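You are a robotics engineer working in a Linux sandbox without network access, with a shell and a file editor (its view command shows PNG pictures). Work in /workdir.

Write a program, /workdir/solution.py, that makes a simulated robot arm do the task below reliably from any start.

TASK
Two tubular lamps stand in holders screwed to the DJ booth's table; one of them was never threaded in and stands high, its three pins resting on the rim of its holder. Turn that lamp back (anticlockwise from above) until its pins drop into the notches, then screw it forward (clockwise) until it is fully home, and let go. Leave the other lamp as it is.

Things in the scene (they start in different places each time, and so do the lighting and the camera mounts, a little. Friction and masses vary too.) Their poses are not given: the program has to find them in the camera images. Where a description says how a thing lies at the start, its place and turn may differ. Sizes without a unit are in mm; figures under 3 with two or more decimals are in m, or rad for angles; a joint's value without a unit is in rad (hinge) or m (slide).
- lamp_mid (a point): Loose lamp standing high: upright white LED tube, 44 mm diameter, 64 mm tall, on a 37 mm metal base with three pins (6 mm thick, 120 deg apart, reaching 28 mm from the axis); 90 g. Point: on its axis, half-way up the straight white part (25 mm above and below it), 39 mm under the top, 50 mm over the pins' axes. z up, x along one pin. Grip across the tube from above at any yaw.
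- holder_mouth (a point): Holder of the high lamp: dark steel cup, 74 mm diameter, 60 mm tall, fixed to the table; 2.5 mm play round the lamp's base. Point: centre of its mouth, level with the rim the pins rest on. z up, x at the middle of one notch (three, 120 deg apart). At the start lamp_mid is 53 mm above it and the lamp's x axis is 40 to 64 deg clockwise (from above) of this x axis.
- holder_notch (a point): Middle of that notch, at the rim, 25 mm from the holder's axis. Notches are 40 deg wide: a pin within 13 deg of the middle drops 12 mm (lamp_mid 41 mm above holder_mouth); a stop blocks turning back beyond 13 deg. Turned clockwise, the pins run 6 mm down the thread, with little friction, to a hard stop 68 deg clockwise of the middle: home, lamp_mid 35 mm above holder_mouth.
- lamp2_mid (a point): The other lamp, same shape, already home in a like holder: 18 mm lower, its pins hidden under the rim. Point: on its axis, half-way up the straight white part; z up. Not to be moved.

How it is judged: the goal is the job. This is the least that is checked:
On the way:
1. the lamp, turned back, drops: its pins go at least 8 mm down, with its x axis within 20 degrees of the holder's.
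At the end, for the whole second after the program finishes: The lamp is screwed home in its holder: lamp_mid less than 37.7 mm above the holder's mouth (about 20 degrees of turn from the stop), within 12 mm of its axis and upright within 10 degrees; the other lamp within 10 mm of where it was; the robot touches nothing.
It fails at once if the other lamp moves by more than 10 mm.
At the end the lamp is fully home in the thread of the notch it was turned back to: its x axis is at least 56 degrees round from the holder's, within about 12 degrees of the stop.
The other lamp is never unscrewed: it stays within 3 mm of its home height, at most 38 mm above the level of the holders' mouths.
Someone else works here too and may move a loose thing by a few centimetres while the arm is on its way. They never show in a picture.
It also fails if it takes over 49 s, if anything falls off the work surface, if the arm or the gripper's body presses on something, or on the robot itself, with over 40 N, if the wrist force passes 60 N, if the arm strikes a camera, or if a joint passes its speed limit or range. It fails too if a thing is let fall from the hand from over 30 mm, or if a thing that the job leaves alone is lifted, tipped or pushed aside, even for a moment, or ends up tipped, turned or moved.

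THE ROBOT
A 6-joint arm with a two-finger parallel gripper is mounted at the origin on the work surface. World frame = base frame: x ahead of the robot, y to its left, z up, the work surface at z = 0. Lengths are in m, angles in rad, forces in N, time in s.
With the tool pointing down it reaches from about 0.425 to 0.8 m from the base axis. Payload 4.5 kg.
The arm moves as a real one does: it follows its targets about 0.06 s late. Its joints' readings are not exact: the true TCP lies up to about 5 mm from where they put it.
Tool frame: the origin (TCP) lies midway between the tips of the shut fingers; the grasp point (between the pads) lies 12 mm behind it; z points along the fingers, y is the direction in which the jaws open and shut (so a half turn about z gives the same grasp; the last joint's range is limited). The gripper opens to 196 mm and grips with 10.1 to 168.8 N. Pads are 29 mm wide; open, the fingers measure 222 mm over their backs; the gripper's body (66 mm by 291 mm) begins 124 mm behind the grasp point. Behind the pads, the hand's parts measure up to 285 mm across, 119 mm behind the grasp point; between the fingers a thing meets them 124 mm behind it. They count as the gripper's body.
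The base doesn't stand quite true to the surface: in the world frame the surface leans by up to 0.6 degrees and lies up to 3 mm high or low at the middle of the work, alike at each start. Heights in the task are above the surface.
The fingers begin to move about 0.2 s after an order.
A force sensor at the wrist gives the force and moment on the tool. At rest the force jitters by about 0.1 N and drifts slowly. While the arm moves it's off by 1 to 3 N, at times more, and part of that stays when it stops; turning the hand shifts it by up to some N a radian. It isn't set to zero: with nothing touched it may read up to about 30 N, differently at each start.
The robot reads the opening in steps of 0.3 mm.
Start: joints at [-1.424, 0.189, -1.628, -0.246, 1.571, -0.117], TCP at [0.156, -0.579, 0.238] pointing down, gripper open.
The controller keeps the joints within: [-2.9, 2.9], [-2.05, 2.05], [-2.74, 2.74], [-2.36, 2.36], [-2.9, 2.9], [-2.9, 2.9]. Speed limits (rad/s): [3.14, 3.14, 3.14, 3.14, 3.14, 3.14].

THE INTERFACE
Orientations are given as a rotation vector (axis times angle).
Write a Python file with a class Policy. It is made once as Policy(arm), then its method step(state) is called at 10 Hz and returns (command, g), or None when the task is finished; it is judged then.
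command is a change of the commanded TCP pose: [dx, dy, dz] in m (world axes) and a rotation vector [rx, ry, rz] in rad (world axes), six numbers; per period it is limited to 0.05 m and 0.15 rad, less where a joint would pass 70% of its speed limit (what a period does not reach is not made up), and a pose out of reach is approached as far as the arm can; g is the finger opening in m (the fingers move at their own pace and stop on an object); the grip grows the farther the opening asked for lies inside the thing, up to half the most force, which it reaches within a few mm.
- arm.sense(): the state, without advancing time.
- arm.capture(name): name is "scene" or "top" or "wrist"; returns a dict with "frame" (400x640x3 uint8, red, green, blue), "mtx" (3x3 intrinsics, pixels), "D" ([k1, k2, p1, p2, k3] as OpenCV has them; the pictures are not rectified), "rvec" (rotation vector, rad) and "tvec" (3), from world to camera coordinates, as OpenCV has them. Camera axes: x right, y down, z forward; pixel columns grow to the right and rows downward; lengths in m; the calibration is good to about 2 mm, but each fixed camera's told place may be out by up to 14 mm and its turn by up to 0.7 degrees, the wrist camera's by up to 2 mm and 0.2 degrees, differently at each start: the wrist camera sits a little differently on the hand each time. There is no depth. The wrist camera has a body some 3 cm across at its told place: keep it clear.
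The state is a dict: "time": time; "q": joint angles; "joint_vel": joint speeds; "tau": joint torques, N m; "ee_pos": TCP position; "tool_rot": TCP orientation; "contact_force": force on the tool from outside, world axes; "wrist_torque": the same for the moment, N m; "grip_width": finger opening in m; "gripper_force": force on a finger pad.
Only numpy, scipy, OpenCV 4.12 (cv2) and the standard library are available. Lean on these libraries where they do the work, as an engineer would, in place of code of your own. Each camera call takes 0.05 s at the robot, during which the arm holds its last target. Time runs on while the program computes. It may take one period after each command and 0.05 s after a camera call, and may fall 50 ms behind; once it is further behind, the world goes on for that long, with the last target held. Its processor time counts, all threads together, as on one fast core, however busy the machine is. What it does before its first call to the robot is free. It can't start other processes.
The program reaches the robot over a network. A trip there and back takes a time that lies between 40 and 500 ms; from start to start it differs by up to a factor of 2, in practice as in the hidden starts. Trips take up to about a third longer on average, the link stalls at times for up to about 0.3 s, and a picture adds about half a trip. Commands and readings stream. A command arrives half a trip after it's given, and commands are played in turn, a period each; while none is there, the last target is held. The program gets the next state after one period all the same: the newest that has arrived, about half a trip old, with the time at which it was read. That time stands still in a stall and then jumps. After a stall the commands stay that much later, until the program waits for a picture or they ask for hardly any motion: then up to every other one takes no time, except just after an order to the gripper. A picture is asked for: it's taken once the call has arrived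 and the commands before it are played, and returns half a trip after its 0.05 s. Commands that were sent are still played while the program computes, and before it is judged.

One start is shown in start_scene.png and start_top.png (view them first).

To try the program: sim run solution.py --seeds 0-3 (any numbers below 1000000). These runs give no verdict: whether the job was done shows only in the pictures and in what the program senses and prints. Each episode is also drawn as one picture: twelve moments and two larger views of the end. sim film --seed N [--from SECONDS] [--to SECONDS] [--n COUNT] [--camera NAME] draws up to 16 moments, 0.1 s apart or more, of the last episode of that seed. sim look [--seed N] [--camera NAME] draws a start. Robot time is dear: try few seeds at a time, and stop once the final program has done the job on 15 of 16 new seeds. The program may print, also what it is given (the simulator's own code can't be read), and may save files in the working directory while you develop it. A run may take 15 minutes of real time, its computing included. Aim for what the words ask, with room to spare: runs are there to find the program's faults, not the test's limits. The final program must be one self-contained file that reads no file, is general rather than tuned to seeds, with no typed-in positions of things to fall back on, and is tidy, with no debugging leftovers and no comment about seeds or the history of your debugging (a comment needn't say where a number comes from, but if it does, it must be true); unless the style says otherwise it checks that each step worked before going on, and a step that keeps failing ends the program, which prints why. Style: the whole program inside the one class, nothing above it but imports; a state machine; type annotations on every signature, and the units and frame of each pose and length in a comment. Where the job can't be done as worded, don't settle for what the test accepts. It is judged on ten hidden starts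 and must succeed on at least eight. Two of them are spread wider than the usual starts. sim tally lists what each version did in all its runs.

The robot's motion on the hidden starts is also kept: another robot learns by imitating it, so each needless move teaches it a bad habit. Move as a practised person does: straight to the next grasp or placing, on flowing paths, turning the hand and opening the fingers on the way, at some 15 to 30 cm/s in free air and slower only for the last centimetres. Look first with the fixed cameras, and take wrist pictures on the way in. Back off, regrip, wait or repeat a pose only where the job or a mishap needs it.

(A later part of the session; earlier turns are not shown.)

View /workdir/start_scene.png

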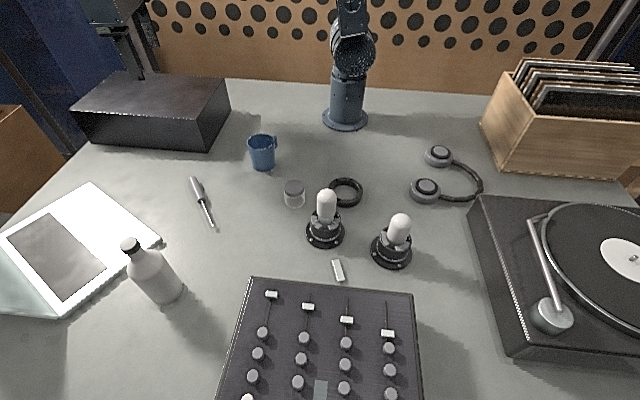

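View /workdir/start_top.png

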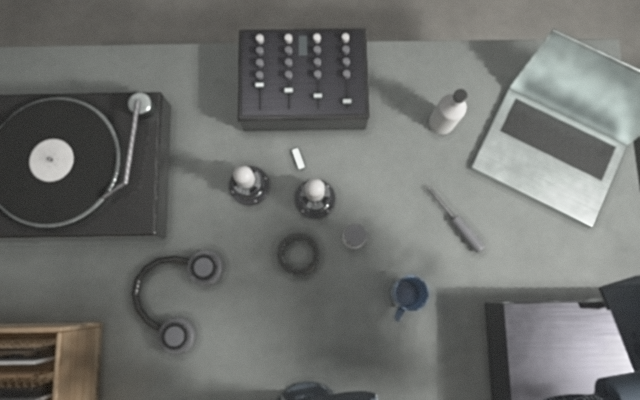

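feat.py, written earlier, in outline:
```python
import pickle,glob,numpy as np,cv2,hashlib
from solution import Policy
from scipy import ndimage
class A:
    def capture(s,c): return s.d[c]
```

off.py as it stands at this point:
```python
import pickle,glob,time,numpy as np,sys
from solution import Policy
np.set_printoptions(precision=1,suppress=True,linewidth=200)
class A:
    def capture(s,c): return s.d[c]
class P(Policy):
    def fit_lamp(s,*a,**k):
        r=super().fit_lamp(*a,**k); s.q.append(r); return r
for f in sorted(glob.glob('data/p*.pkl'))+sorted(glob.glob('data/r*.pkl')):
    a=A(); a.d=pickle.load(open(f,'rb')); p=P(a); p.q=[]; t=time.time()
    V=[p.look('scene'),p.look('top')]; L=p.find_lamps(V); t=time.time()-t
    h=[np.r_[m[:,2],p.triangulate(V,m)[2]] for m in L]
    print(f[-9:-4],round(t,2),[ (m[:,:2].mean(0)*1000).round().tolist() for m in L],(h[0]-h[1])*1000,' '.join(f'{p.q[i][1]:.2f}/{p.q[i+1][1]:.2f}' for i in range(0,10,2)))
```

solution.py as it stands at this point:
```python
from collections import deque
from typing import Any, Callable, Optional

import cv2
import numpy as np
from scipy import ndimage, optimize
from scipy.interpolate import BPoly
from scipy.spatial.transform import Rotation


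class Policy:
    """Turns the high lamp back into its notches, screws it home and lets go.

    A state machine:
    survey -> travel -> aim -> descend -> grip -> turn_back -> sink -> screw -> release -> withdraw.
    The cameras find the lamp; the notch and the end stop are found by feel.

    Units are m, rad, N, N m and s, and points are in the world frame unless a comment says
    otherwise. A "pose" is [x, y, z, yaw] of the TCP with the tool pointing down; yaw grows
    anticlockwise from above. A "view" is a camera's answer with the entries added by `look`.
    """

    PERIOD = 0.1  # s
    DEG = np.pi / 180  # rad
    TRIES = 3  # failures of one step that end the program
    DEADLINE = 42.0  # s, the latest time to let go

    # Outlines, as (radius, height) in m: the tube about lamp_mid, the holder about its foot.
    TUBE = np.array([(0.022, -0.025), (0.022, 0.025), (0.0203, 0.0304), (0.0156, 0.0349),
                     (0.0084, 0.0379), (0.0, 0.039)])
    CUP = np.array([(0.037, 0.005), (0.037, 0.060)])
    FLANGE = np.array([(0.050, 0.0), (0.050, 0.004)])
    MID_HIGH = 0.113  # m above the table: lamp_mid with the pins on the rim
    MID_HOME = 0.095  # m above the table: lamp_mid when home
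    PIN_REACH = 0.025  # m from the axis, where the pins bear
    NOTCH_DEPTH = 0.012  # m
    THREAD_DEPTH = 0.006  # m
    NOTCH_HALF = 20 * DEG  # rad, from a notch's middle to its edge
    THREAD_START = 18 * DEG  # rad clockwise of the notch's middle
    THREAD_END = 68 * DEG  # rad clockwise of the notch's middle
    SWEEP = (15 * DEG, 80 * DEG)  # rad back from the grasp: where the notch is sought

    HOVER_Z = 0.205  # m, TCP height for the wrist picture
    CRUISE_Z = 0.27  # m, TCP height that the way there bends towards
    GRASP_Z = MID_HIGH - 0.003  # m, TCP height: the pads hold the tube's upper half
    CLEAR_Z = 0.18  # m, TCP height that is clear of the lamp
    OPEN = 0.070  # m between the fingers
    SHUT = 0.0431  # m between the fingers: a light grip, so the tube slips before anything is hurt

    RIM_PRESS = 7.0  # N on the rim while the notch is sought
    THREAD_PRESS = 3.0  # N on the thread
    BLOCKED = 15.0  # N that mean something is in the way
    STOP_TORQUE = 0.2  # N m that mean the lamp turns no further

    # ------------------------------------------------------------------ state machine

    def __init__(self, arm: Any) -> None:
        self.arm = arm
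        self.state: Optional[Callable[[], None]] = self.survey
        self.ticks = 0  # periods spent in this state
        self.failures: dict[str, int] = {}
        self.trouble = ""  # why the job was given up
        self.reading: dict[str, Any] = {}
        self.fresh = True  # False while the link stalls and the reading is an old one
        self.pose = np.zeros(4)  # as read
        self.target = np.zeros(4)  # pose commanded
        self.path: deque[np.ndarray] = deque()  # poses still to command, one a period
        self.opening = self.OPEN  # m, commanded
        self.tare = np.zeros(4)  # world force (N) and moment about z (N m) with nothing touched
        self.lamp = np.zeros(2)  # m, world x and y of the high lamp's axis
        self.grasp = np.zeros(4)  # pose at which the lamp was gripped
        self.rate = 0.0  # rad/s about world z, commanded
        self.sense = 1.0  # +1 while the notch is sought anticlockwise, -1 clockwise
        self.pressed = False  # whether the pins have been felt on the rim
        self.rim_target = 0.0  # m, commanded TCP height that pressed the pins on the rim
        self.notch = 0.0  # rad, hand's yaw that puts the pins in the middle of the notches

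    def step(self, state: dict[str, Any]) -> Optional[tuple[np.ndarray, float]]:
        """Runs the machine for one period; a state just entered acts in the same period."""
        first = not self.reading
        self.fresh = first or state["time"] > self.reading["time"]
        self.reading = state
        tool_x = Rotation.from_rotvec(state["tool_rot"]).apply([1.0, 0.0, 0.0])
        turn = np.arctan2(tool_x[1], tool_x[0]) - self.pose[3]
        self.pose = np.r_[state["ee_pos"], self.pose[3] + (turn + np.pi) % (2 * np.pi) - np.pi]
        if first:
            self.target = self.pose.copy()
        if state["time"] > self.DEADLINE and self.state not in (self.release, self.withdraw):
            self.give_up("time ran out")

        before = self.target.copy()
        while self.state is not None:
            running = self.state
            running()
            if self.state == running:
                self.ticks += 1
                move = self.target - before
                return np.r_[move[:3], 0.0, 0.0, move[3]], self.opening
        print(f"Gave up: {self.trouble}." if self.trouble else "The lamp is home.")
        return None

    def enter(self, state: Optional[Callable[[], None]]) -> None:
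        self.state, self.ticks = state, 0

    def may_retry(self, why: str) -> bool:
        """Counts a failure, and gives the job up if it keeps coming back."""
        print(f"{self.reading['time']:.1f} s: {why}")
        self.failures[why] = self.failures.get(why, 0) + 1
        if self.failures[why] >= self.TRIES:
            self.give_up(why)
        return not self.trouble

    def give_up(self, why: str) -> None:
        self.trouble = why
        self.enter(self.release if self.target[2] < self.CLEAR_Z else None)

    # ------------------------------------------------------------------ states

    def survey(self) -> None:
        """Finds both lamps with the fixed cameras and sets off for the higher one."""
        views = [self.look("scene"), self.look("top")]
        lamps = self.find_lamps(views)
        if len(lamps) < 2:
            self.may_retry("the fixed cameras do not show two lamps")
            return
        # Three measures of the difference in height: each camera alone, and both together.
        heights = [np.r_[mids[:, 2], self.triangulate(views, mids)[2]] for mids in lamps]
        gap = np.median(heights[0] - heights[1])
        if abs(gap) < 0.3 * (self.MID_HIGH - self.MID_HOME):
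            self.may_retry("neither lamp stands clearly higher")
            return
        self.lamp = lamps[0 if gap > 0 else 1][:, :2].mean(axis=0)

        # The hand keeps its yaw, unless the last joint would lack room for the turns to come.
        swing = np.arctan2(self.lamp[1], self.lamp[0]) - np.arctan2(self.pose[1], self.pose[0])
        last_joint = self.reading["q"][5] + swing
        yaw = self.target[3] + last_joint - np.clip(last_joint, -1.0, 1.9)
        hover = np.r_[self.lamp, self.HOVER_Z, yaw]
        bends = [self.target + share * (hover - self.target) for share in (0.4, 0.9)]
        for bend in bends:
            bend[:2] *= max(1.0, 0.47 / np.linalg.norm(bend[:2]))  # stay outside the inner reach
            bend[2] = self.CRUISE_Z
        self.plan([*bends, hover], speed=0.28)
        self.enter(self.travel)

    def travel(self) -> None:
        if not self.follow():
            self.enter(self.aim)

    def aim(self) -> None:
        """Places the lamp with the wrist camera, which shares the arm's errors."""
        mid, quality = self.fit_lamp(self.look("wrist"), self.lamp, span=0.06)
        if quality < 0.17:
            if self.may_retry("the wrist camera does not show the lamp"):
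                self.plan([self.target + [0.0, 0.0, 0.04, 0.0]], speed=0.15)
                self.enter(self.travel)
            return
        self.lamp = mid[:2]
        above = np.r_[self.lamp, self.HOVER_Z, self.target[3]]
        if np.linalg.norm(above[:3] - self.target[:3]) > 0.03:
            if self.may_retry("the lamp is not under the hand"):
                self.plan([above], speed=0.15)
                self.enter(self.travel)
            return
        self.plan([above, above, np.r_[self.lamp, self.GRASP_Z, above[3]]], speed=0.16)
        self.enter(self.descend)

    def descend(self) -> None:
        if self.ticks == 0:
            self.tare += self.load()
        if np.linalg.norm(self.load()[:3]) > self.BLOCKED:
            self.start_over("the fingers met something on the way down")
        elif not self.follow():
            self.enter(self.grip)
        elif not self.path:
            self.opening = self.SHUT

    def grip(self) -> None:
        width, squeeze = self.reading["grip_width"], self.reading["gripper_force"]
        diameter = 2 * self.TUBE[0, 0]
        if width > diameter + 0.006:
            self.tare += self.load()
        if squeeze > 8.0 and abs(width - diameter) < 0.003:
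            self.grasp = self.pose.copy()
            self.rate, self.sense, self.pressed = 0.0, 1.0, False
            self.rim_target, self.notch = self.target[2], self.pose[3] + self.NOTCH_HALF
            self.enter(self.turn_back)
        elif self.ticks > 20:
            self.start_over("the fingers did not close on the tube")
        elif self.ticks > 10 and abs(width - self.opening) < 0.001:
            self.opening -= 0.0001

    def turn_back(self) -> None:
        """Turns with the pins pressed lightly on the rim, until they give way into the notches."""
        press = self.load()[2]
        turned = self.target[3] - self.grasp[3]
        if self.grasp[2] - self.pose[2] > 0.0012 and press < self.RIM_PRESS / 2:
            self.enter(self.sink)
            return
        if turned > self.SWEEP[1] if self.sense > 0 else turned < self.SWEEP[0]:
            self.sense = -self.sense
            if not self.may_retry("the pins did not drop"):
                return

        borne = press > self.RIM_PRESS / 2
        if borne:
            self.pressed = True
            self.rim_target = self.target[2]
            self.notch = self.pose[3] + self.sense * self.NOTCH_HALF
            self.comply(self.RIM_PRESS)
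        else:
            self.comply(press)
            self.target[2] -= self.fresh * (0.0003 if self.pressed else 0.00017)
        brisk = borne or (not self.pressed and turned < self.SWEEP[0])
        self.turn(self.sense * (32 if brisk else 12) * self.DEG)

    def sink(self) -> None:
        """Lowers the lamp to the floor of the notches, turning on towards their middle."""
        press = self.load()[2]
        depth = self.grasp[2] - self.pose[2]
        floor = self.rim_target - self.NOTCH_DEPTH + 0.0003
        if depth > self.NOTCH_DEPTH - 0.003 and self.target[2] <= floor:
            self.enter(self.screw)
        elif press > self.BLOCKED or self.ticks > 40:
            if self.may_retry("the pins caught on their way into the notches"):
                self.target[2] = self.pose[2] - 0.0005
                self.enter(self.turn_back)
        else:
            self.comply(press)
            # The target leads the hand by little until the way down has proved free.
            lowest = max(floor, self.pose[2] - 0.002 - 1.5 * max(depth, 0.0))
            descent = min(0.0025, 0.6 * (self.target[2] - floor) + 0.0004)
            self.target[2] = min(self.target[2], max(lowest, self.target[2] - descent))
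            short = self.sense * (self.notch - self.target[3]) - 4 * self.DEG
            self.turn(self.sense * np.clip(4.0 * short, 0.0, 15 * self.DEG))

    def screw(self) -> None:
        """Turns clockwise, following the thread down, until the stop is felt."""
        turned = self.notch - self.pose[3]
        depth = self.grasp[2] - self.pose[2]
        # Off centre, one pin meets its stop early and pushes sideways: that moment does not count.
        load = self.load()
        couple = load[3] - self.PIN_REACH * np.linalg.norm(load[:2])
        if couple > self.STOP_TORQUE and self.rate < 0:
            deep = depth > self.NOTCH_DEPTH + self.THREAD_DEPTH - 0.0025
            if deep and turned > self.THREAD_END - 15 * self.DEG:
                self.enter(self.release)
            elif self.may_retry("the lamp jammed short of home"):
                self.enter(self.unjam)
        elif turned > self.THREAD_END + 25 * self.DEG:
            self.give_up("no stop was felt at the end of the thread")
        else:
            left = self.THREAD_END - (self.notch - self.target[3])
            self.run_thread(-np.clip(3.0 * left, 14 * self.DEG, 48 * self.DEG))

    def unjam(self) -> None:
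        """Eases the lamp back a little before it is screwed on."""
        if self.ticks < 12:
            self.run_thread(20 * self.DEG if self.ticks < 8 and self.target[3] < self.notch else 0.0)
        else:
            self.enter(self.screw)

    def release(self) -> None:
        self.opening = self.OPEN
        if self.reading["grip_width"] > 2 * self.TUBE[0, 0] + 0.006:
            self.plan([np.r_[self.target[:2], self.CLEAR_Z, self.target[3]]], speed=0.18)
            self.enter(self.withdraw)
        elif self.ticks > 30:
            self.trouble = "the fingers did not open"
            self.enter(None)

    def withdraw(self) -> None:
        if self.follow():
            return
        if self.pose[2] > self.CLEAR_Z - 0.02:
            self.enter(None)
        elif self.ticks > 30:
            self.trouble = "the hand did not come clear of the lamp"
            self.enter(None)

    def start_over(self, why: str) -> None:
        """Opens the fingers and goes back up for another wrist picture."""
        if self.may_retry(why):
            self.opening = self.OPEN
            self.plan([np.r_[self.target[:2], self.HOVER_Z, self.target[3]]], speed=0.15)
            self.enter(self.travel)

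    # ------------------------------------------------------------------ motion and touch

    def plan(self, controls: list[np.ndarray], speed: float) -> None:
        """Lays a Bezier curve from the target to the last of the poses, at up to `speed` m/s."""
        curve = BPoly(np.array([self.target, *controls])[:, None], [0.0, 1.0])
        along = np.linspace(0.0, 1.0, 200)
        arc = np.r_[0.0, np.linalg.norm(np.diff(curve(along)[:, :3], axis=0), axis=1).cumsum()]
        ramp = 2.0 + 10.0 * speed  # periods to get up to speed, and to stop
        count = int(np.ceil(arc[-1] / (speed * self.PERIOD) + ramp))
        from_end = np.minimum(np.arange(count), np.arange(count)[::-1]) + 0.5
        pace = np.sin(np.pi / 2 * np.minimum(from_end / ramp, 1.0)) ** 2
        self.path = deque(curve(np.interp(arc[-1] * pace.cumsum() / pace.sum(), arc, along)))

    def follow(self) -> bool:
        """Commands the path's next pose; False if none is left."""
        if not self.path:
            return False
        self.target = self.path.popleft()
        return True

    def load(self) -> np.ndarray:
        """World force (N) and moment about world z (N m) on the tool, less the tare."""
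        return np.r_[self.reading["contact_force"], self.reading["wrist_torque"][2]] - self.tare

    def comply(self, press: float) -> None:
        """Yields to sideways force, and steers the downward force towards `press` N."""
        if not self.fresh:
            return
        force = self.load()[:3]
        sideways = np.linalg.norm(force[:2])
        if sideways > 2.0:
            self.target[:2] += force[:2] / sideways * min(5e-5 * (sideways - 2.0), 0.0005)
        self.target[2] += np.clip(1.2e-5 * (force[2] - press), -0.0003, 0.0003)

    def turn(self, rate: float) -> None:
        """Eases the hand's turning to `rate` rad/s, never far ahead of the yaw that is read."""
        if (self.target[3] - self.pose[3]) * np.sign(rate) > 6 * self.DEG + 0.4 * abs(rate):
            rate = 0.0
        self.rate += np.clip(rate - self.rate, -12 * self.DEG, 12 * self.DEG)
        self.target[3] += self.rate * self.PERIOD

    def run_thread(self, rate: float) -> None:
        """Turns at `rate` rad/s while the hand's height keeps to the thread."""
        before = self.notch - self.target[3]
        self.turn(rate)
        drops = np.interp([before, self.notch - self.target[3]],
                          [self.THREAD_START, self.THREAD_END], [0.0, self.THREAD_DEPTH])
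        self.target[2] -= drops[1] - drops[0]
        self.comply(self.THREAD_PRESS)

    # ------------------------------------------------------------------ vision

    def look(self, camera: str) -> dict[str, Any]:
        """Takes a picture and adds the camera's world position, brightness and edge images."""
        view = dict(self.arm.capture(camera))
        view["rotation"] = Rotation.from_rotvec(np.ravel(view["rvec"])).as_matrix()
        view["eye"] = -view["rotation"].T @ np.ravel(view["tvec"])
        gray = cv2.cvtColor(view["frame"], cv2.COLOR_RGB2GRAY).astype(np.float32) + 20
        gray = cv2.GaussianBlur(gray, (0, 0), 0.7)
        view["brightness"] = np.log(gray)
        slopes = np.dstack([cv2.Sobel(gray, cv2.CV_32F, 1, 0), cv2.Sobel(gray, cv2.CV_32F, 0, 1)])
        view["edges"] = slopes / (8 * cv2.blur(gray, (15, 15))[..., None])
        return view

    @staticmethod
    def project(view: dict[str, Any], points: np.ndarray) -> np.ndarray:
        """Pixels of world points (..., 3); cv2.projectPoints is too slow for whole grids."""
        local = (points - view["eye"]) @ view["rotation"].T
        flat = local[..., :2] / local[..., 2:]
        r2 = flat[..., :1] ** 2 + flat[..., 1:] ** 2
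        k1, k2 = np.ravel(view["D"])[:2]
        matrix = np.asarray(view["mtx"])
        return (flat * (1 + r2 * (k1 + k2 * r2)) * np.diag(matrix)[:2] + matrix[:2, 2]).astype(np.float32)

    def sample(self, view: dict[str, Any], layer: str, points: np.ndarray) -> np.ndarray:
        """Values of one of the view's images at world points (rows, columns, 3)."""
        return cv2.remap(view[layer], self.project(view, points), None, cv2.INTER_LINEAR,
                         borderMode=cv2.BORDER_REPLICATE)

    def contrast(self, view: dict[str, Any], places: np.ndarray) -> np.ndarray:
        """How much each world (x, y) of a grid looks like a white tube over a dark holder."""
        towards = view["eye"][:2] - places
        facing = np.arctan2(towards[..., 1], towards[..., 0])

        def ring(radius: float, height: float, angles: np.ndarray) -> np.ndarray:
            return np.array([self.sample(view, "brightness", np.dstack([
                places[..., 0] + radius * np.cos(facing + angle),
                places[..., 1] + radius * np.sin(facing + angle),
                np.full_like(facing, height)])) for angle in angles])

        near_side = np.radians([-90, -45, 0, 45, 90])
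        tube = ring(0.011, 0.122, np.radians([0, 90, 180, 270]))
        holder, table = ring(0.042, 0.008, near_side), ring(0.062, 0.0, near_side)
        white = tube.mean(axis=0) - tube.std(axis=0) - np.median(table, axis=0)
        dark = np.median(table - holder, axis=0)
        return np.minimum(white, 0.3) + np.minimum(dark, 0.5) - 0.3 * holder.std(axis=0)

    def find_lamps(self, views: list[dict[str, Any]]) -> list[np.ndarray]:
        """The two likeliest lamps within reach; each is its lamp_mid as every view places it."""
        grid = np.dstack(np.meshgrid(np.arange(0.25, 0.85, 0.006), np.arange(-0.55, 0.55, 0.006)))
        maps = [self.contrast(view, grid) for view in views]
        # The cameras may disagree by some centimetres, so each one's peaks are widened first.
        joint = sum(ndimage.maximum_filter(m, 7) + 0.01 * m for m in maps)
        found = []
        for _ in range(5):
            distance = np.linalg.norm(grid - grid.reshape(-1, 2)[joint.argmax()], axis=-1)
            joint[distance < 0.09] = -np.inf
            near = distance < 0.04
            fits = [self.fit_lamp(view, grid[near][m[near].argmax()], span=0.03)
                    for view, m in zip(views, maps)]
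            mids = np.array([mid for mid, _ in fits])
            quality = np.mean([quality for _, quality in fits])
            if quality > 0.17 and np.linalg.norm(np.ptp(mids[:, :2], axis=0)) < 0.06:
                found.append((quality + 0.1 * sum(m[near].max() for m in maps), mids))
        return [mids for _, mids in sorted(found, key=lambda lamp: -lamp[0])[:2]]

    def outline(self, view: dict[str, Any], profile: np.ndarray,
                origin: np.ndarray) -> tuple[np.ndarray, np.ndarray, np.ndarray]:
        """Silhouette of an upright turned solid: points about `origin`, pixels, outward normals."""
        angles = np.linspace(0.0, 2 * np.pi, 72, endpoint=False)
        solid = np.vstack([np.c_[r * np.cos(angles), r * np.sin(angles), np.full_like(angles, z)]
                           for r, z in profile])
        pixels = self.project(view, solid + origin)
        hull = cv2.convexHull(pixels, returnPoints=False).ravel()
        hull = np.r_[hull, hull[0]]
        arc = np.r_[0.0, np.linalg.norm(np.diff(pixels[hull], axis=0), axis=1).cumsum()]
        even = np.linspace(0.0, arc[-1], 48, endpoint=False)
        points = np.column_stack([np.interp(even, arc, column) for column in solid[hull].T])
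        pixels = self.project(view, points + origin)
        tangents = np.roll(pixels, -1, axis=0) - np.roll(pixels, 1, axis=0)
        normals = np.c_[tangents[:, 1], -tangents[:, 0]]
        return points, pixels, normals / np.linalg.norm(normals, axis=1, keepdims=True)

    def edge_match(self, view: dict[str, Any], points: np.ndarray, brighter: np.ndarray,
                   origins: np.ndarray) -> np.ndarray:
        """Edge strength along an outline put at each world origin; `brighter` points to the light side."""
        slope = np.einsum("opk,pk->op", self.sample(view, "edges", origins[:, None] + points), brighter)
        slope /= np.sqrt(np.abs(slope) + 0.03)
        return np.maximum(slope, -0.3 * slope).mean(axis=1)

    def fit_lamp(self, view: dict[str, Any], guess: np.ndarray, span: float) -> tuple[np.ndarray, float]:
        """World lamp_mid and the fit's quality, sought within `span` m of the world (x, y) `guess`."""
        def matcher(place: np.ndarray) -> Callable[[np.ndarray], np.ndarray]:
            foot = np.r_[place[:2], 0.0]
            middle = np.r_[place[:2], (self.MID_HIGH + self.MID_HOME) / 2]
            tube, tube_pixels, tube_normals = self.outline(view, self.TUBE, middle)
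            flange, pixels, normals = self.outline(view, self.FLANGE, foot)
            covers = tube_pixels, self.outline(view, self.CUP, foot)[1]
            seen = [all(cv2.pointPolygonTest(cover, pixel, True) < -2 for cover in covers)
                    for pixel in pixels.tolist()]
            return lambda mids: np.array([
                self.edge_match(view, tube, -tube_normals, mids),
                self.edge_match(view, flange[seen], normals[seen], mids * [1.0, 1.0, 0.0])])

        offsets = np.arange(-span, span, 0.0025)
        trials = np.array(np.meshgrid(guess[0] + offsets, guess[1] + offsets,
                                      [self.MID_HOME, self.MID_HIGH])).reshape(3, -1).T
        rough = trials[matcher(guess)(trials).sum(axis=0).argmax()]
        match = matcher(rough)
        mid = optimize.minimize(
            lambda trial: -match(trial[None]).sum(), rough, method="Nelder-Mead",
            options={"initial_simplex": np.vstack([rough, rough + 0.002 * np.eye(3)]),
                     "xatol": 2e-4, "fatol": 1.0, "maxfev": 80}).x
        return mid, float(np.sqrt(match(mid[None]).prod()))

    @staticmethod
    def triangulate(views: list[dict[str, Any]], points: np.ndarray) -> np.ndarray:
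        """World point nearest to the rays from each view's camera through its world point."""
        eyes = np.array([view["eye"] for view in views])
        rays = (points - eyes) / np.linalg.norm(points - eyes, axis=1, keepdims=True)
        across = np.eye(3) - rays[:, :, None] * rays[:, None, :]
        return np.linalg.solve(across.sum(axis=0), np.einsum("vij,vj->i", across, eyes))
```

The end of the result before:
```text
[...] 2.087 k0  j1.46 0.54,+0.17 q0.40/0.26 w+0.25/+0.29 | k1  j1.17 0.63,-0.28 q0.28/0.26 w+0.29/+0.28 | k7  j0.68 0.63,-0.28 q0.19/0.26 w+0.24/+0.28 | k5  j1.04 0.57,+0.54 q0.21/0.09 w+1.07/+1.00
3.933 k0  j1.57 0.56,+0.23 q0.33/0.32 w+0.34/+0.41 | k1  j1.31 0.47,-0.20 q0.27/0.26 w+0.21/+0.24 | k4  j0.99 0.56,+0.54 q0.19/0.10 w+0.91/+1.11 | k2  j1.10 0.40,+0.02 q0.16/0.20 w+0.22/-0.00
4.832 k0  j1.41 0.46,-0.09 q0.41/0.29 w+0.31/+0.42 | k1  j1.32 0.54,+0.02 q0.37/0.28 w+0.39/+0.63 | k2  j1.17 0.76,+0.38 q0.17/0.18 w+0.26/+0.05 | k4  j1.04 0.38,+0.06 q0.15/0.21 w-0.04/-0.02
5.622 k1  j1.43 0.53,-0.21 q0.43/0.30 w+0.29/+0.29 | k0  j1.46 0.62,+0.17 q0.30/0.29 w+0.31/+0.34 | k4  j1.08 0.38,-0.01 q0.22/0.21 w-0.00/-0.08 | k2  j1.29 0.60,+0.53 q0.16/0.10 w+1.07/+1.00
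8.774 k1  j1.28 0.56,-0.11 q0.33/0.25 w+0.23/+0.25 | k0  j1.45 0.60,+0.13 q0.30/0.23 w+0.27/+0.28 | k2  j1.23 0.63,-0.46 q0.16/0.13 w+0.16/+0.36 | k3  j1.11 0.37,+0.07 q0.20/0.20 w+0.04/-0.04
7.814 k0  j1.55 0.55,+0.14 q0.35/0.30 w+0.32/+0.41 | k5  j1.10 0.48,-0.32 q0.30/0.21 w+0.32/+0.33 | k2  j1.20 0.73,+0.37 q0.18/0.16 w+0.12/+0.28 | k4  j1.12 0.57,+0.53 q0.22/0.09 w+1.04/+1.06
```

```bash
cd /workdir; python3 - <<'E'
s=open('solution.py').read()
a=s.index("    def contrast(self"); b=s.index("    def outline(self")
s=s[:a]+'''    def contrasts(self, view: dict[str, Any], places: np.ndarray) -> np.ndarray:
        """For lamps at world (x, y) places (rows, columns, 2): the log of how much brighter
        than the table the tube's top is, and of how much darker the holder is."""
        towards = view["eye"][:2] - places
        facing = np.arctan2(towards[..., 1], towards[..., 0])

        def ring(radius: float, height: float, angles: np.ndarray) -> np.ndarray:
            return np.array([self.sample(view, "brightness", np.dstack([
                places[..., 0] + radius * np.cos(facing + angle),
                places[..., 1] + radius * np.sin(facing + angle),
                np.full_like(facing, height)])) for angle in angles])

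        near_side = np.radians([-90, -45, 0, 45, 90])
        tube = ring(0.008, 0.13, np.radians([0, 90, 180, 270]))
        holder, table = ring(0.042, 0.01, near_side), ring(0.062, 0.0, near_side)
        return np.array([tube.mean(axis=0) - np.median(table, axis=0), np.median(table - holder, axis=0)])

    def rate_lamp(self, views: list[dict[str, Any]], fits: list[tuple[np.ndarray, float]]) -> float:
        """The fits' quality, cut down unless the views show a white tube in a dark holder."""
        white, dark = np.array([self.contrasts(view, mid[None, None, :2]).ravel()
                                for view, (mid, _) in zip(views, fits)]).T
        looks = np.clip(white.min() / 0.15, 0.0, 1.0) * np.clip(dark.mean() / 0.2, 0.0, 1.0)
        return float(looks * min(quality for _, quality in fits))

    def find_lamps(self, views: list[dict[str, Any]]) -> list[np.ndarray]:
        """The two likeliest lamps within reach; each is its lamp_mid as every view places it."""
        grid = np.dstack(np.meshgrid(np.arange(0.25, 0.85, 0.006), np.arange(-0.55, 0.55, 0.006)))
        cues = [self.contrasts(view, grid) for view in views]
        maps = [np.minimum(white, 0.25) + 0.5 * np.minimum(dark, 0.4) + 0.02 * (white + dark)
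                for white, dark in cues]
        # The cameras may disagree by some centimetres, so each one's peaks are widened first.
        joint = sum(ndimage.maximum_filter(m, 7) + 0.01 * m for m in maps)
        rated = []
        for _ in range(12):
            distance = np.linalg.norm(grid - grid.reshape(-1, 2)[joint.argmax()], axis=-1)
            joint[distance < 0.07] = -np.inf
            near = distance < 0.04
            fits = [self.fit_lamp(view, grid[near][m[near].argmax()], span=0.03)
                    for view, m in zip(views, maps)]
            rated.append((self.rate_lamp(views, fits), np.array([mid for mid, _ in fits])))
        lamps: list[np.ndarray] = []
        for rating, mids in sorted(rated, key=lambda lamp: -lamp[0]):
            agreed = np.linalg.norm(mids[0, :2] - mids[1, :2]) < 0.06
            new = all(np.linalg.norm((mids - other)[:, :2].mean(axis=0)) > 0.08 for other in lamps)
            if rating > self.LEAST_QUALITY and agreed and new:
                lamps.append(mids)
        return lamps[:2]

'''+s[b:]
s=s.replace("if quality < 0.17:","if quality < self.LEAST_QUALITY:")
s=s.replace("""    HOVER_Z =""","""    LEAST_QUALITY = 0.13  # of an outline's fit, for it to pass as a lamp

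    HOVER_Z =""")
open('solution.py','w').write(s)
E
cat > off.py <<'E'
import time,numpy as np,sys
from feat import sets
from solution import Policy
np.set_printoptions(precision=1,suppress=True,linewidth=200)
class P(Policy):
    def rate_lamp(s,v,f):
        r=super().rate_lamp(v,f); c=np.array([s.contrasts(a,m[None,None,:2]).ravel() for a,(m,_) in zip(v,f)]); s.q.append((r,len(s.q),f[1][0],c[:,0].min(),c[:,1].mean())); return r
for f,a in list(sets())[int(sys.argv[1]):]:
    p=P(a); p.q=[]; t=time.time()
    V=[p.look('scene'),p.look('top')]; L=p.find_lamps(V); t=time.time()-t
    h=[np.r_[m[:,2],p.triangulate(V,m)[2]] for m in L]
    print(f[-9:-4],round(t,2),(h[0]-h[1])*1000,' | '.join(f'{r:.2f} k{k} {m[0]:.2f},{m[1]:+.2f} w{w:.2f} d{d:.2f}' for r,k,m,w,d in sorted(p.q,key=lambda x:-x[0])[:3]))
E
python3 off.py 0
```

```text
8.762 0.56 [-15.4 -18.3 -19.1] 0.28 k0 0.51,+0.17 w0.29 d0.31 | 0.20 k1 0.58,-0.21 w0.12 d0.32 | 0.17 k2 0.74,+0.41 w0.20 d0.33
9.530 0.56 [-15.5 -14.5 -16.4] 0.30 k0 0.58,-0.11 w0.36 d0.59 | 0.28 k1 0.48,+0.12 w0.29 d0.34 | 0.11 k6 0.58,-0.11 w0.20 d0.37
0.991 0.56 [15.5 17.4 13.3] 0.31 k0 0.42,-0.12 w0.21 d0.66 | 0.31 k2 0.48,+0.14 w0.27 d0.60 | 0.10 k4 0.41,-0.04 w0.19 d0.45
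1.081 0.55 [-16.  -18.7 -20.7] 0.30 k1 0.57,-0.12 w0.30 d0.79 | 0.29 k2 0.63,+0.21 w0.36 d0.50 | 0.14 k5 0.77,+0.40 w0.14 d0.31
2.063 0.52 [14.7 10.5 22. ] 0.32 k1 0.46,+0.25 w0.27 d0.70 | 0.29 k2 0.52,-0.14 w0.28 d0.58 | 0.10 k0 0.57,+0.54 w0.63 d0.25
2.112 0.52 [17.7 17.5 12. ] 0.35 k1 0.58,-0.19 w0.37 d0.49 | 0.34 k0 0.55,+0.20 w0.55 d0.77 | 0.09 k2 0.58,+0.53 w0.54 d0.44
7.024 0.56 [-18.  -14.  -17.5] 0.30 k0 0.53,+0.18 w0.32 d0.47 | 0.24 k1 0.50,-0.16 w0.12 d0.57 | 0.11 k4 0.62,-0.47 w0.13 d0.26
7.268 0.53 [-16.6 -11.7 -17.7] 0.27 k1 0.55,-0.16 w0.29 d0.33 | 0.27 k4 0.58,+0.20 w0.34 d0.46 | 0.27 k2 0.58,+0.20 w0.34 d0.46
9.037 0.52 [15.9 16.9 11.5] 0.32 k1 0.51,-0.05 w0.20 d0.71 | 0.29 k2 0.61,+0.14 w0.37 d0.72 | 0.15 k7 0.25,-0.47 w0.23 d0.39
9.420 0.55 [-14.8 -11.5 -14.7] 0.31 k0 0.57,-0.20 w0.37 d0.67 | 0.28 k2 0.54,+0.24 w0.30 d0.50 | 0.09 k1 0.58,+0.54 w0.38 d0.33
2.269 0.55 [16.3 11.6 15.9] 0.32 k1 0.38,+0.23 w0.25 d0.70 | 0.32 k2 0.46,-0.14 w0.25 d0.75 | 0.10 k0 0.56,+0.54 w0.36 d0.39
2.703 0.54 [-17.3 -19.4 -18.7] 0.29 k0 0.51,-0.20 w0.25 d0.52 | 0.24 k1 0.60,+0.11 w0.27 d0.36 | 0.07 k2 0.60,+0.53 w0.62 d0.16
5.164 0.54 [-16.   -3.5 -15.4] 0.31 k1 0.51,+0.22 w0.35 d0.71 | 0.22 k2 0.46,-0.06 w0.27 d0.27 | 0.18 k3 0.75,+0.40 w0.19 d0.30
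5.246 0.55 [-16.9 -19.1 -14.2] 0.27 k0 0.58,+0.15 w0.39 d0.30 | 0.27 k2 0.48,-0.15 w0.15 d0.34 | 0.11 k8 0.25,-0.47 w0.27 d0.42
8.095 0.53 [14.4  9.6 13.2] 0.30 k1 0.57,+0.15 w0.25 d0.64 | 0.18 k2 0.56,-0.21 w0.34 d0.14 | 0.11 k3 0.74,+0.40 w0.10 d0.28
8.096 0.55 [-16.9 -27.7 -17. ] 0.30 k1 0.58,+0.16 w0.39 d0.44 | 0.28 k2 0.54,-0.24 w0.24 d0.42 | 0.14 k3 0.23,-0.47 w0.29 d0.34
0.289 0.55 [-17.4 -17.6 -16.6] 0.27 k1 0.53,-0.16 w0.29 d0.73 | 0.26 k0 0.56,+0.01 w0.27 d0.72 | 0.07 k4 0.33,+0.27 w0.13 d0.14
0.438 0.54 [-17.8 -11.3 -11.6] 0.35 k0 0.51,+0.16 w0.55 d0.85 | 0.31 k2 0.55,-0.15 w0.20 d0.56 | 0.07 k9 0.63,-0.40 w0.39 d0.10
7.471 0.54 [-17.6 -30.2 -23.2] 0.27 k0 0.53,+0.14 w0.28 d0.63 | 0.17 k1 0.55,-0.11 w0.10 d0.51 | 0.07 k4 0.38,+0.04 w0.05 d0.57
7.763 0.55 [16.4 17.9 20.2] 0.26 k1 0.61,-0.17 w0.41 d0.47 | 0.25 k2 0.53,+0.16 w0.34 d0.30 | 0.10 k4 0.75,+0.39 w0.08 d0.39
Traceback (most recent call last):
  File "/workdir/off.py", line 12, in <module>
    print(f[-9:-4],round(t,2),(h[0]-h[1])*1000,' | '.join(f'{r:.2f} k{k} {m[0]:.2f},{m[1]:+.2f} w{w:.2f} d{d:.2f}' for r,k,m,w,d in sorted(p.q,key=lambda x:-x[0])[:3]))
                                    ~^^^
IndexError: list index out of range
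```

```bash
cd /workdir; cat > f2.py <<'E'
import pickle,numpy as np
from feat import sets
from solution import Policy
rows=pickle.load(open('rows.pkl','rb')); np.set_printoptions(precision=2,suppress=True,linewidth=200)
X=[];Y=[];PP=[]
for f,a in sets():
    p=Policy(a); V=[p.look('scene'),p.look('top')]
    R=sorted([r for r in rows if r['f']==f],key=lambda r:-(np.mean(r['q'])+0.2*min(r['white'][1],0.3)))
    for i,r in enumerate(R):
        if i>1 and min(np.linalg.norm(r['mids'][k][:2]-t['mids'][k][:2]) for t in R[:2] for k in(0,1))<0.05: continue
        x={}
        for n,v,m,q in zip('st',V,r['mids'],r['q']):
            e=v['eye']-m; az=np.arctan2(e[1],e[0])
            def ring(R_,z,deg):
                an=az+np.radians(deg); return p.sample(v,'brightness',np.c_[m[0]+R_*np.cos(an),m[1]+R_*np.sin(an),np.full(len(an),z)][None])[0]
            al=np.arange(0,360,30); ns=np.arange(-90,91,30); fr=np.arange(-50,51,25)
            table=np.median(ring(0.065,0,np.arange(-120,121,20)))
            dome=np.r_[ring(0.012,m[2]+0.035,al),ring(0.005,m[2]+0.038,al)]
            body=np.r_[dome,ring(0.022,m[2]+0.01,fr),ring(0.022,m[2]-0.012,fr)]
            wall=np.r_[ring(0.037,0.035,fr),ring(0.037,0.045,fr)]; fl=ring(0.045,0.004,ns)
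            x.update({n+'q':q,n+'white':dome.mean()-table,n+'domesd':dome.std(),n+'bodysd':body.std(),n+'wall':table-np.median(wall),n+'fl':table-np.median(fl),n+'dw':np.percentile(dome,15)-np.median(wall),n+'h':m[2],n+'tab':table-np.median(v['brightness'])})
        X.append(x);Y.append(i<2);PP.append(r['mids'][1][:2])
Y=np.array(Y); F={k:np.array([x[k] for x in X]) for k in X[0]}; pickle.dump((F,Y,np.array(PP)),open('F.pkl','wb'))
hard=~Y&(F['sq']+F['tq']>0.33)
for k,v in F.items(): print(f'{k:9s}',np.percentile(v[Y],[0,5,50,95,100]),np.percentile(v[hard],[0,5,50,95,100]), round(np.mean((v[hard]>=v[Y].min())&(v[hard]<=v[Y].max())),2))
E
python3 f2.py
```

```text
sq        [0.22 0.27 0.34 0.41 0.46] [0.13 0.15 0.18 0.22 0.23] 0.01
swhite    [0.13 0.24 0.31 0.54 0.64] [-0.31 -0.2   0.01  0.63  0.99] 0.24
sdomesd   [0.04 0.05 0.07 0.09 0.1 ] [0.   0.01 0.05 0.18 0.25] 0.02
sbodysd   [0.09 0.14 0.19 0.25 0.27] [0.01 0.01 0.21 0.35 0.4 ] 0.24
swall     [0.36 0.48 0.81 0.98 1.01] [-0.1  -0.01  0.21  0.58  0.65] 0.39
sfl       [0.25 0.38 0.66 1.11 1.18] [-0.04  0.19  0.51  0.98  1.08] 0.93
sdw       [0.61 0.85 1.07 1.29 1.41] [-0.32 -0.03  0.29  0.9   1.06] 0.09
sh        [0.09 0.09 0.1  0.11 0.12] [0.09 0.09 0.11 0.12 0.12] 0.75
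stab      [-0.06  0.05  0.28  0.4   0.51] [-0.56 -0.23  0.16  0.3   0.36] 0.84
tq        [0.21 0.24 0.28 0.33 0.35] [0.1  0.16 0.18 0.23 0.25] 0.16
twhite    [0.22 0.27 0.37 0.65 0.76] [-0.35 -0.04  0.07  0.74  1.08] 0.13
tdomesd   [0.03 0.05 0.11 0.14 0.14] [0.01 0.02 0.09 0.27 0.32] 0.42
tbodysd   [0.1  0.14 0.24 0.31 0.32] [0.03 0.04 0.14 0.3  0.5 ] 0.52
twall     [0.15 0.26 0.52 0.74 0.78] [0.01 0.07 0.3  0.52 0.54] 0.9
tfl       [0.31 0.36 0.56 0.78 0.93] [0.03 0.06 0.3  0.56 0.6 ] 0.46
tdw       [0.39 0.61 0.79 0.99 1.11] [-0.03  0.04  0.27  0.76  1.07] 0.29
th        [0.08 0.09 0.1  0.12 0.12] [-0.04  0.02  0.1   0.12  0.19] 0.8
ttab      [-0.2  -0.09  0.11  0.2   0.28] [-0.68 -0.4  -0.09  0.11  0.26] 0.83
```

```bash
cd /workdir; cat > f3.py <<'E'
import pickle,numpy as np
F,Y,P=pickle.load(open('F.pkl','rb')); np.set_printoptions(precision=3,suppress=True,linewidth=200)
c=lambda x:np.clip(x,0,1); q=np.sqrt(F['sq']*F['tq']); w=np.minimum(F['swhite'],F['twhite']); wm=(F['swhite']+F['twhite'])/2; d=(F['swall']+F['twall'])/2
for n,s in dict(q=q,qw=q*c(wm/.2),qwd=q*c(wm/.2)*c(d/.35),qwd2=q*c(wm/.25)*c(d/.45),qmind=q*c(w/.2)*c(d/.4),sw=q*c(wm/.25)*c(F['swall']/.5)).items():
    i=np.argsort(-s[~Y])[:4]; print(n,np.sort(s[Y])[:5],s[~Y][i],P[~Y][i].round(2).tolist())
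E
python3 f3.py
```

```text
q [0.239 0.249 0.254 0.262 0.262] [0.223 0.221 0.213 0.212] [[0.35, 0.03], [0.39, 0.02], [0.38, -0.01], [0.33, -0.02]]
qw [0.239 0.249 0.254 0.262 0.262] [0.206 0.191 0.189 0.186] [[0.6, 0.52], [0.61, 0.53], [0.59, 0.52], [0.34, -0.02]]
qwd [0.239 0.249 0.254 0.262 0.262] [0.18  0.174 0.17  0.161] [[0.75, 0.4], [0.74, 0.41], [0.76, 0.38], [0.75, 0.38]]
qwd2 [0.239 0.245 0.249 0.254 0.262] [0.156 0.139 0.13  0.125] [[0.75, 0.4], [0.74, 0.41], [0.23, -0.47], [0.75, 0.38]]
qmind [0.178 0.239 0.249 0.254 0.262] [0.176 0.156 0.139 0.125] [[0.75, 0.4], [0.74, 0.41], [0.23, -0.47], [0.76, 0.38]]
sw [0.188 0.238 0.239 0.245 0.249] [0.18  0.179 0.174 0.167] [[0.75, 0.4], [0.75, 0.38], [0.74, 0.41], [0.74, 0.38]]
```

```bash
cd /workdir; python3 - <<'E'
s=open('solution.py').read()
a=s.index("    def contrasts(self"); b=s.index("        # The cameras may disagree")
s=s[:a]+'''    def contrasts(self, view: dict[str, Any], mids: np.ndarray) -> np.ndarray:
        """For lamps with lamp_mid at the world points (rows, columns, 3): by how much (as a log)
        the tube's top is brighter than the table, and the cup's wall darker."""
        towards = view["eye"] - mids
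        facing = np.arctan2(towards[..., 1], towards[..., 0])

        def ring(radius: float, height: np.ndarray | float, degrees: range) -> np.ndarray:
            return np.array([self.sample(view, "brightness", np.dstack(np.broadcast_arrays(
                mids[..., 0] + radius * np.cos(facing + angle),
                mids[..., 1] + radius * np.sin(facing + angle),
                height))) for angle in np.radians(degrees)])

        top = ring(0.010, mids[..., 2] + 0.036, range(0, 360, 90)).mean(axis=0)
        wall = np.median(ring(self.CUP[0, 0], 0.035, range(-60, 61, 30)), axis=0)
        table = np.median(ring(0.065, 0.0, range(-120, 121, 40)), axis=0)
        return np.array([top - table, table - wall])

    def rate_lamp(self, views: list[dict[str, Any]], fits: list[tuple[np.ndarray, float]]) -> float:
        """The fits' quality, cut down unless the views show a white tube in a dark holder."""
        white, dark = np.mean([self.contrasts(view, mid[None, None]).ravel()
                               for view, (mid, _) in zip(views, fits)], axis=0)
        looks = np.clip(white / self.WHITE, 0.0, 1.0) * np.clip(dark / self.DARK, 0.0, 1.0)
        return float(looks * stats.gmean([quality for _, quality in fits]))

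    def find_lamps(self, views: list[dict[str, Any]]) -> list[np.ndarray]:
        """The two likeliest lamps within reach; each is its lamp_mid as every view places it."""
        grid = np.stack(np.meshgrid(np.arange(0.25, 0.85, 0.006), np.arange(-0.55, 0.55, 0.006),
                                    (self.MID_HIGH + self.MID_HOME) / 2), axis=-1)[:, :, 0]
        cues = [self.contrasts(view, grid) for view in views]
        maps = [np.tanh(white / self.WHITE) + np.tanh(dark / self.DARK) for white, dark in cues]
'''+s[b:]
s=s.replace("grid.reshape(-1, 2)[joint","grid.reshape(-1, 3)[joint").replace("grid[near][m[near].argmax()], span","grid[near][m[near].argmax(), :2], span")
s=s.replace("stats.gmean([quality for _, quality in fits])","np.sqrt(fits[0][1] * fits[1][1])")
s=s.replace("""    LEAST_QUALITY =""","""    WHITE = 0.25  # log contrast with the table of a clearly seen tube
    DARK = 0.45  # log contrast with the table of a clearly seen holder
    LEAST_QUALITY =""")
open('solution.py','w').write(s)
E
sed -i 's/m\[None,None,:2\]/m[None,None]/; s/c\[:,0\].min()/c[:,0].mean()/' off.py; python3 off.py 0
```

```text
8.762 0.61 [-15.7 -18.8 -19.6] 0.31 k0 0.51,+0.17 w0.34 d0.60 | 0.25 k9 0.58,-0.21 w0.25 d0.67 | 0.25 k1 0.58,-0.21 w0.25 d0.67
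9.530 0.59 [-16.1 -14.6 -16.6] 0.31 k0 0.58,-0.11 w0.31 d0.69 | 0.28 k1 0.48,+0.12 w0.35 d0.55 | 0.10 k4 0.76,+0.39 w0.21 d0.28
0.991 0.59 [-15.9 -18.9 -14. ] 0.36 k1 0.48,+0.14 w0.29 d0.75 | 0.35 k0 0.42,-0.12 w0.48 d0.62 | 0.05 k7 0.41,-0.04 w0.08 d0.38
1.081 0.57 [-16.1 -21.6 -21.3] 0.32 k0 0.57,-0.12 w0.35 d0.77 | 0.31 k1 0.63,+0.21 w0.36 d0.68 | 0.10 k4 0.77,+0.40 w0.31 d0.27
2.063 0.59 [15.2 14.2 22. ] 0.34 k0 0.46,+0.25 w0.31 d0.63 | 0.29 k1 0.52,-0.14 w0.29 d0.74 | 0.11 k7 0.39,+0.26 w0.36 d0.26
2.112 0.7 [-18. -17. -12.] 0.40 k0 0.55,+0.20 w0.59 d0.67 | 0.35 k1 0.58,-0.19 w0.60 d0.73 | 0.07 k7 0.39,+0.02 w0.10 d0.45
7.024 0.76 [-17.9 -14.8 -17.8] 0.32 k0 0.53,+0.18 w0.31 d0.71 | 0.32 k1 0.50,-0.16 w0.29 d0.77 | 0.07 k10 0.39,+0.03 w0.16 d0.32
7.268 0.78 [-15.7 -11.8 -17.4] 0.31 k0 0.55,-0.16 w0.57 d0.45 | 0.31 k1 0.58,+0.20 w0.31 d0.61 | 0.07 k5 0.75,+0.39 w0.14 d0.28
9.037 0.63 [16.1 18.  11.3] 0.37 k0 0.51,-0.05 w0.61 d0.64 | 0.32 k1 0.61,+0.14 w0.36 d0.70 | 0.16 k8 0.25,-0.47 w0.31 d0.51
9.420 0.66 [-14.9 -14.2 -14.1] 0.31 k0 0.57,-0.20 w0.40 d0.72 | 0.31 k1 0.54,+0.24 w0.29 d0.65 | 0.12 k11 0.58,-0.13 w0.18 d0.52
2.269 0.61 [-16.6 -12.  -16.2] 0.36 k1 0.46,-0.14 w0.27 d0.75 | 0.35 k0 0.38,+0.23 w0.30 d0.66 | 0.07 k3 0.73,+0.39 w0.12 d0.38
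2.703 0.69 [-16.9 -19.7 -18.7] 0.31 k1 0.51,-0.20 w0.29 d0.58 | 0.24 k8 0.60,+0.11 w0.40 d0.40 | 0.24 k0 0.60,+0.11 w0.40 d0.40
5.164 0.67 [-15.7  -7.1 -15.3] 0.35 k2 0.51,+0.22 w0.32 d0.63 | 0.27 k0 0.46,-0.06 w0.36 d0.59 | 0.15 k1 0.75,+0.40 w0.46 d0.38
5.246 0.63 [17.3 21.9 14.6] 0.32 k1 0.48,-0.15 w0.55 d0.62 | 0.30 k0 0.58,+0.16 w0.32 d0.69 | 0.10 k2 0.25,-0.47 w0.23 d0.54
8.095 0.71 [14.4 10.4 13.1] 0.32 k0 0.57,+0.15 w0.37 d0.64 | 0.29 k1 0.56,-0.21 w0.52 d0.67 | 0.04 k8 0.44,+0.03 w0.21 d0.19
8.096 0.7 [-16.4 -21.7 -16.7] 0.31 k0 0.58,+0.15 w0.37 d0.54 | 0.29 k1 0.53,-0.24 w0.55 d0.53 | 0.12 k3 0.23,-0.47 w0.35 d0.43
0.289 0.6 [17.1 17.2 16.3] 0.33 k0 0.56,+0.01 w0.28 d0.73 | 0.33 k7 0.56,+0.01 w0.28 d0.72 | 0.32 k1 0.53,-0.16 w0.28 d0.73
0.438 0.63 [-16.8 -10.5 -10.8] 0.37 k0 0.51,+0.16 w0.55 d0.67 | 0.33 k1 0.55,-0.15 w0.42 d0.79 | 0.08 k7 0.74,+0.38 w0.29 d0.20
7.471 0.62 [-17.8 -29.6 -23.1] 0.31 k0 0.53,+0.14 w0.28 d0.70 | 0.27 k1 0.55,-0.11 w0.25 d0.80 | 0.09 k5 0.75,+0.42 w0.19 d0.30
7.763 0.62 [-16.8 -20.  -20.6] 0.28 k1 0.53,+0.16 w0.36 d0.53 | 0.26 k0 0.60,-0.17 w0.55 d0.49 | 0.17 k8 0.61,-0.15 w0.23 d0.47
8.067 0.67 [17.8 28.3 15. ] 0.30 k0 0.46,-0.21 w0.34 d0.67 | 0.28 k1 0.58,+0.12 w0.38 d0.56 | 0.11 k11 0.40,-0.24 w0.43 d0.30
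8.174 0.65 [15.5 21.1 15.8] 0.35 k0 0.48,+0.12 w0.52 d0.64 | 0.30 k1 0.54,-0.11 w0.40 d0.68 | 0.09 k4 0.73,+0.38 w0.25 d0.23
3.270 0.61 [-15.1 -15.  -18.1] 0.30 k0 0.52,-0.14 w0.32 d0.55 | 0.28 k1 0.45,+0.21 w0.32 d0.48 | 0.05 k8 0.34,+0.03 w0.16 d0.26
4.448 0.6 [15.5 17.2 17.2] 0.33 k0 0.51,+0.15 w0.38 d0.58 | 0.29 k1 0.55,-0.14 w0.38 d0.69 | 0.03 k4 0.75,+0.39 w0.06 d0.38
4.485 0.59 [-18.1 -28.8 -25. ] 0.27 k1 0.54,+0.12 w0.32 d0.66 | 0.24 k0 0.51,-0.28 w0.30 d0.73 | 0.24 k7 0.51,-0.29 w0.30 d0.74
4.775 0.61 [14.8 28.1 20.7] 0.32 k0 0.47,-0.25 w0.34 d0.71 | 0.30 k1 0.55,+0.16 w0.36 d0.59 | 0.07 k2 0.76,+0.40 w0.10 d0.42
9.077 0.58 [16.2  4.6 10.8] 0.28 k1 0.47,+0.07 w0.29 d0.60 | 0.26 k0 0.61,-0.19 w0.51 d0.51 | 0.13 k2 0.25,-0.46 w0.47 d0.45
0.418 0.6 [-15.8 -20.2  -8.5] 0.34 k1 0.52,+0.14 w0.27 d0.76 | 0.31 k0 0.53,-0.14 w0.32 d0.73 | 0.10 k8 0.49,-0.02 w0.14 d0.59
0.800 0.6 [-16.2 -18.2 -16.6] 0.29 k1 0.57,+0.15 w0.44 d0.52 | 0.29 k0 0.48,-0.07 w0.36 d0.64 | 0.06 k3 0.75,+0.39 w0.08 d0.46
1.410 0.6 [-14.   -7.1 -12.7] 0.32 k0 0.53,-0.16 w0.48 d0.63 | 0.32 k7 0.52,+0.16 w0.29 d0.75 | 0.32 k1 0.52,+0.16 w0.28 d0.75
4.686 0.59 [-13.7  -7.  -16.7] 0.32 k0 0.47,-0.14 w0.40 d0.58 | 0.29 k1 0.45,+0.21 w0.26 d0.58 | 0.13 k2 0.24,-0.49 w0.40 d0.47
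6.547 0.61 [16.2 17.9 18. ] 0.30 k0 0.47,-0.01 w0.35 d0.51 | 0.30 k1 0.52,-0.21 w0.36 d0.57 | 0.09 k2 0.75,+0.40 w0.21 d0.29
6.623 0.62 [-16.5  -2.  -14.2] 0.33 k1 0.53,-0.16 w0.28 d0.87 | 0.30 k0 0.50,+0.08 w0.44 d0.62 | 0.07 k7 0.41,-0.00 w0.16 d0.32
7.519 0.66 [-16.3 -13.4 -19.5] 0.35 k0 0.54,-0.15 w0.33 d0.82 | 0.30 k1 0.54,+0.11 w0.31 d0.65 | 0.09 k9 0.75,-0.13 w0.29 d0.30
0.386 0.65 [15.  10.4 16. ] 0.35 k0 0.50,+0.01 w0.32 d0.56 | 0.31 k1 0.55,-0.16 w0.28 d0.65 | 0.03 k3 0.75,+0.38 w0.05 d0.48
2.040 0.6 [-18.  -19.6 -10.5] 0.30 k0 0.63,-0.12 w0.46 d0.62 | 0.30 k1 0.57,+0.24 w0.34 d0.63 | 0.14 k11 0.65,-0.20 w0.31 d0.38
2.558 0.63 [14.5  6.9 14.6] 0.31 k0 0.61,+0.03 w0.34 d0.65 | 0.28 k1 0.43,-0.21 w0.30 d0.56 | 0.16 k10 0.61,+0.03 w0.38 d0.35
4.049 0.58 [16.4 13.2 24.8] 0.31 k0 0.48,+0.21 w0.40 d0.57 | 0.28 k1 0.53,-0.23 w0.36 d0.64 | 0.05 k2 0.75,+0.39 w0.12 d0.25
6.366 0.61 [-16.9 -16.5 -17.7] 0.31 k0 0.48,-0.14 w0.33 d0.72 | 0.30 k11 0.48,-0.14 w0.33 d0.69 | 0.29 k1 0.48,+0.15 w0.31 d0.54
8.057 0.59 [18.4 18.8 18.4] 0.31 k1 0.46,-0.15 w0.33 d0.66 | 0.28 k0 0.62,+0.15 w0.58 d0.45 | 0.05 k8 0.43,-0.01 w0.20 d0.27
9.014 0.6 [-15.  -19.1 -13.5] 0.32 k0 0.57,+0.12 w0.34 d0.72 | 0.31 k1 0.55,-0.17 w0.28 d0.82 | 0.06 k8 0.75,+0.38 w0.08 d0.44
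0.164 0.58 [16.8 17.2 13.4] 0.34 k0 0.47,-0.03 w0.34 d0.73 | 0.30 k1 0.51,+0.20 w0.37 d0.66 | 0.12 k2 0.73,+0.37 w0.28 d0.32
2.087 0.61 [-17.9 -20.5 -26.3] 0.32 k1 0.54,+0.17 w0.28 d0.67 | 0.27 k0 0.63,-0.28 w0.30 d0.77 | 0.08 k3 0.76,+0.39 w0.12 d0.38
3.933 0.59 [-17.9 -22.3 -13.4] 0.32 k0 0.56,+0.23 w0.38 d0.58 | 0.22 k2 0.47,-0.20 w0.20 d0.55 | 0.06 k5 0.73,+0.39 w0.22 d0.21
4.832 0.61 [-17.1  -1.1 -16.3] 0.35 k1 0.46,-0.09 w0.38 d0.72 | 0.32 k0 0.54,+0.02 w0.54 d0.52 | 0.07 k4 0.75,+0.38 w0.32 d0.19
5.622 0.6 [-13.8 -16.3 -11.5] 0.36 k0 0.53,-0.21 w0.29 d0.83 | 0.29 k1 0.62,+0.17 w0.31 d0.74 | 0.24 k9 0.62,+0.17 w0.34 d0.39
8.774 0.59 [-15.7 -18.1 -15.1] 0.28 k0 0.56,-0.11 w0.24 d0.73 | 0.26 k9 0.60,+0.13 w0.28 d0.55 | 0.26 k1 0.60,+0.13 w0.28 d0.55
7.814 0.57 [-16.1 -25.1 -21.1] 0.32 k0 0.55,+0.14 w0.36 d0.65 | 0.25 k1 0.48,-0.32 w0.30 d0.72 | 0.13 k3 0.74,+0.38 w0.31 d0.34
```

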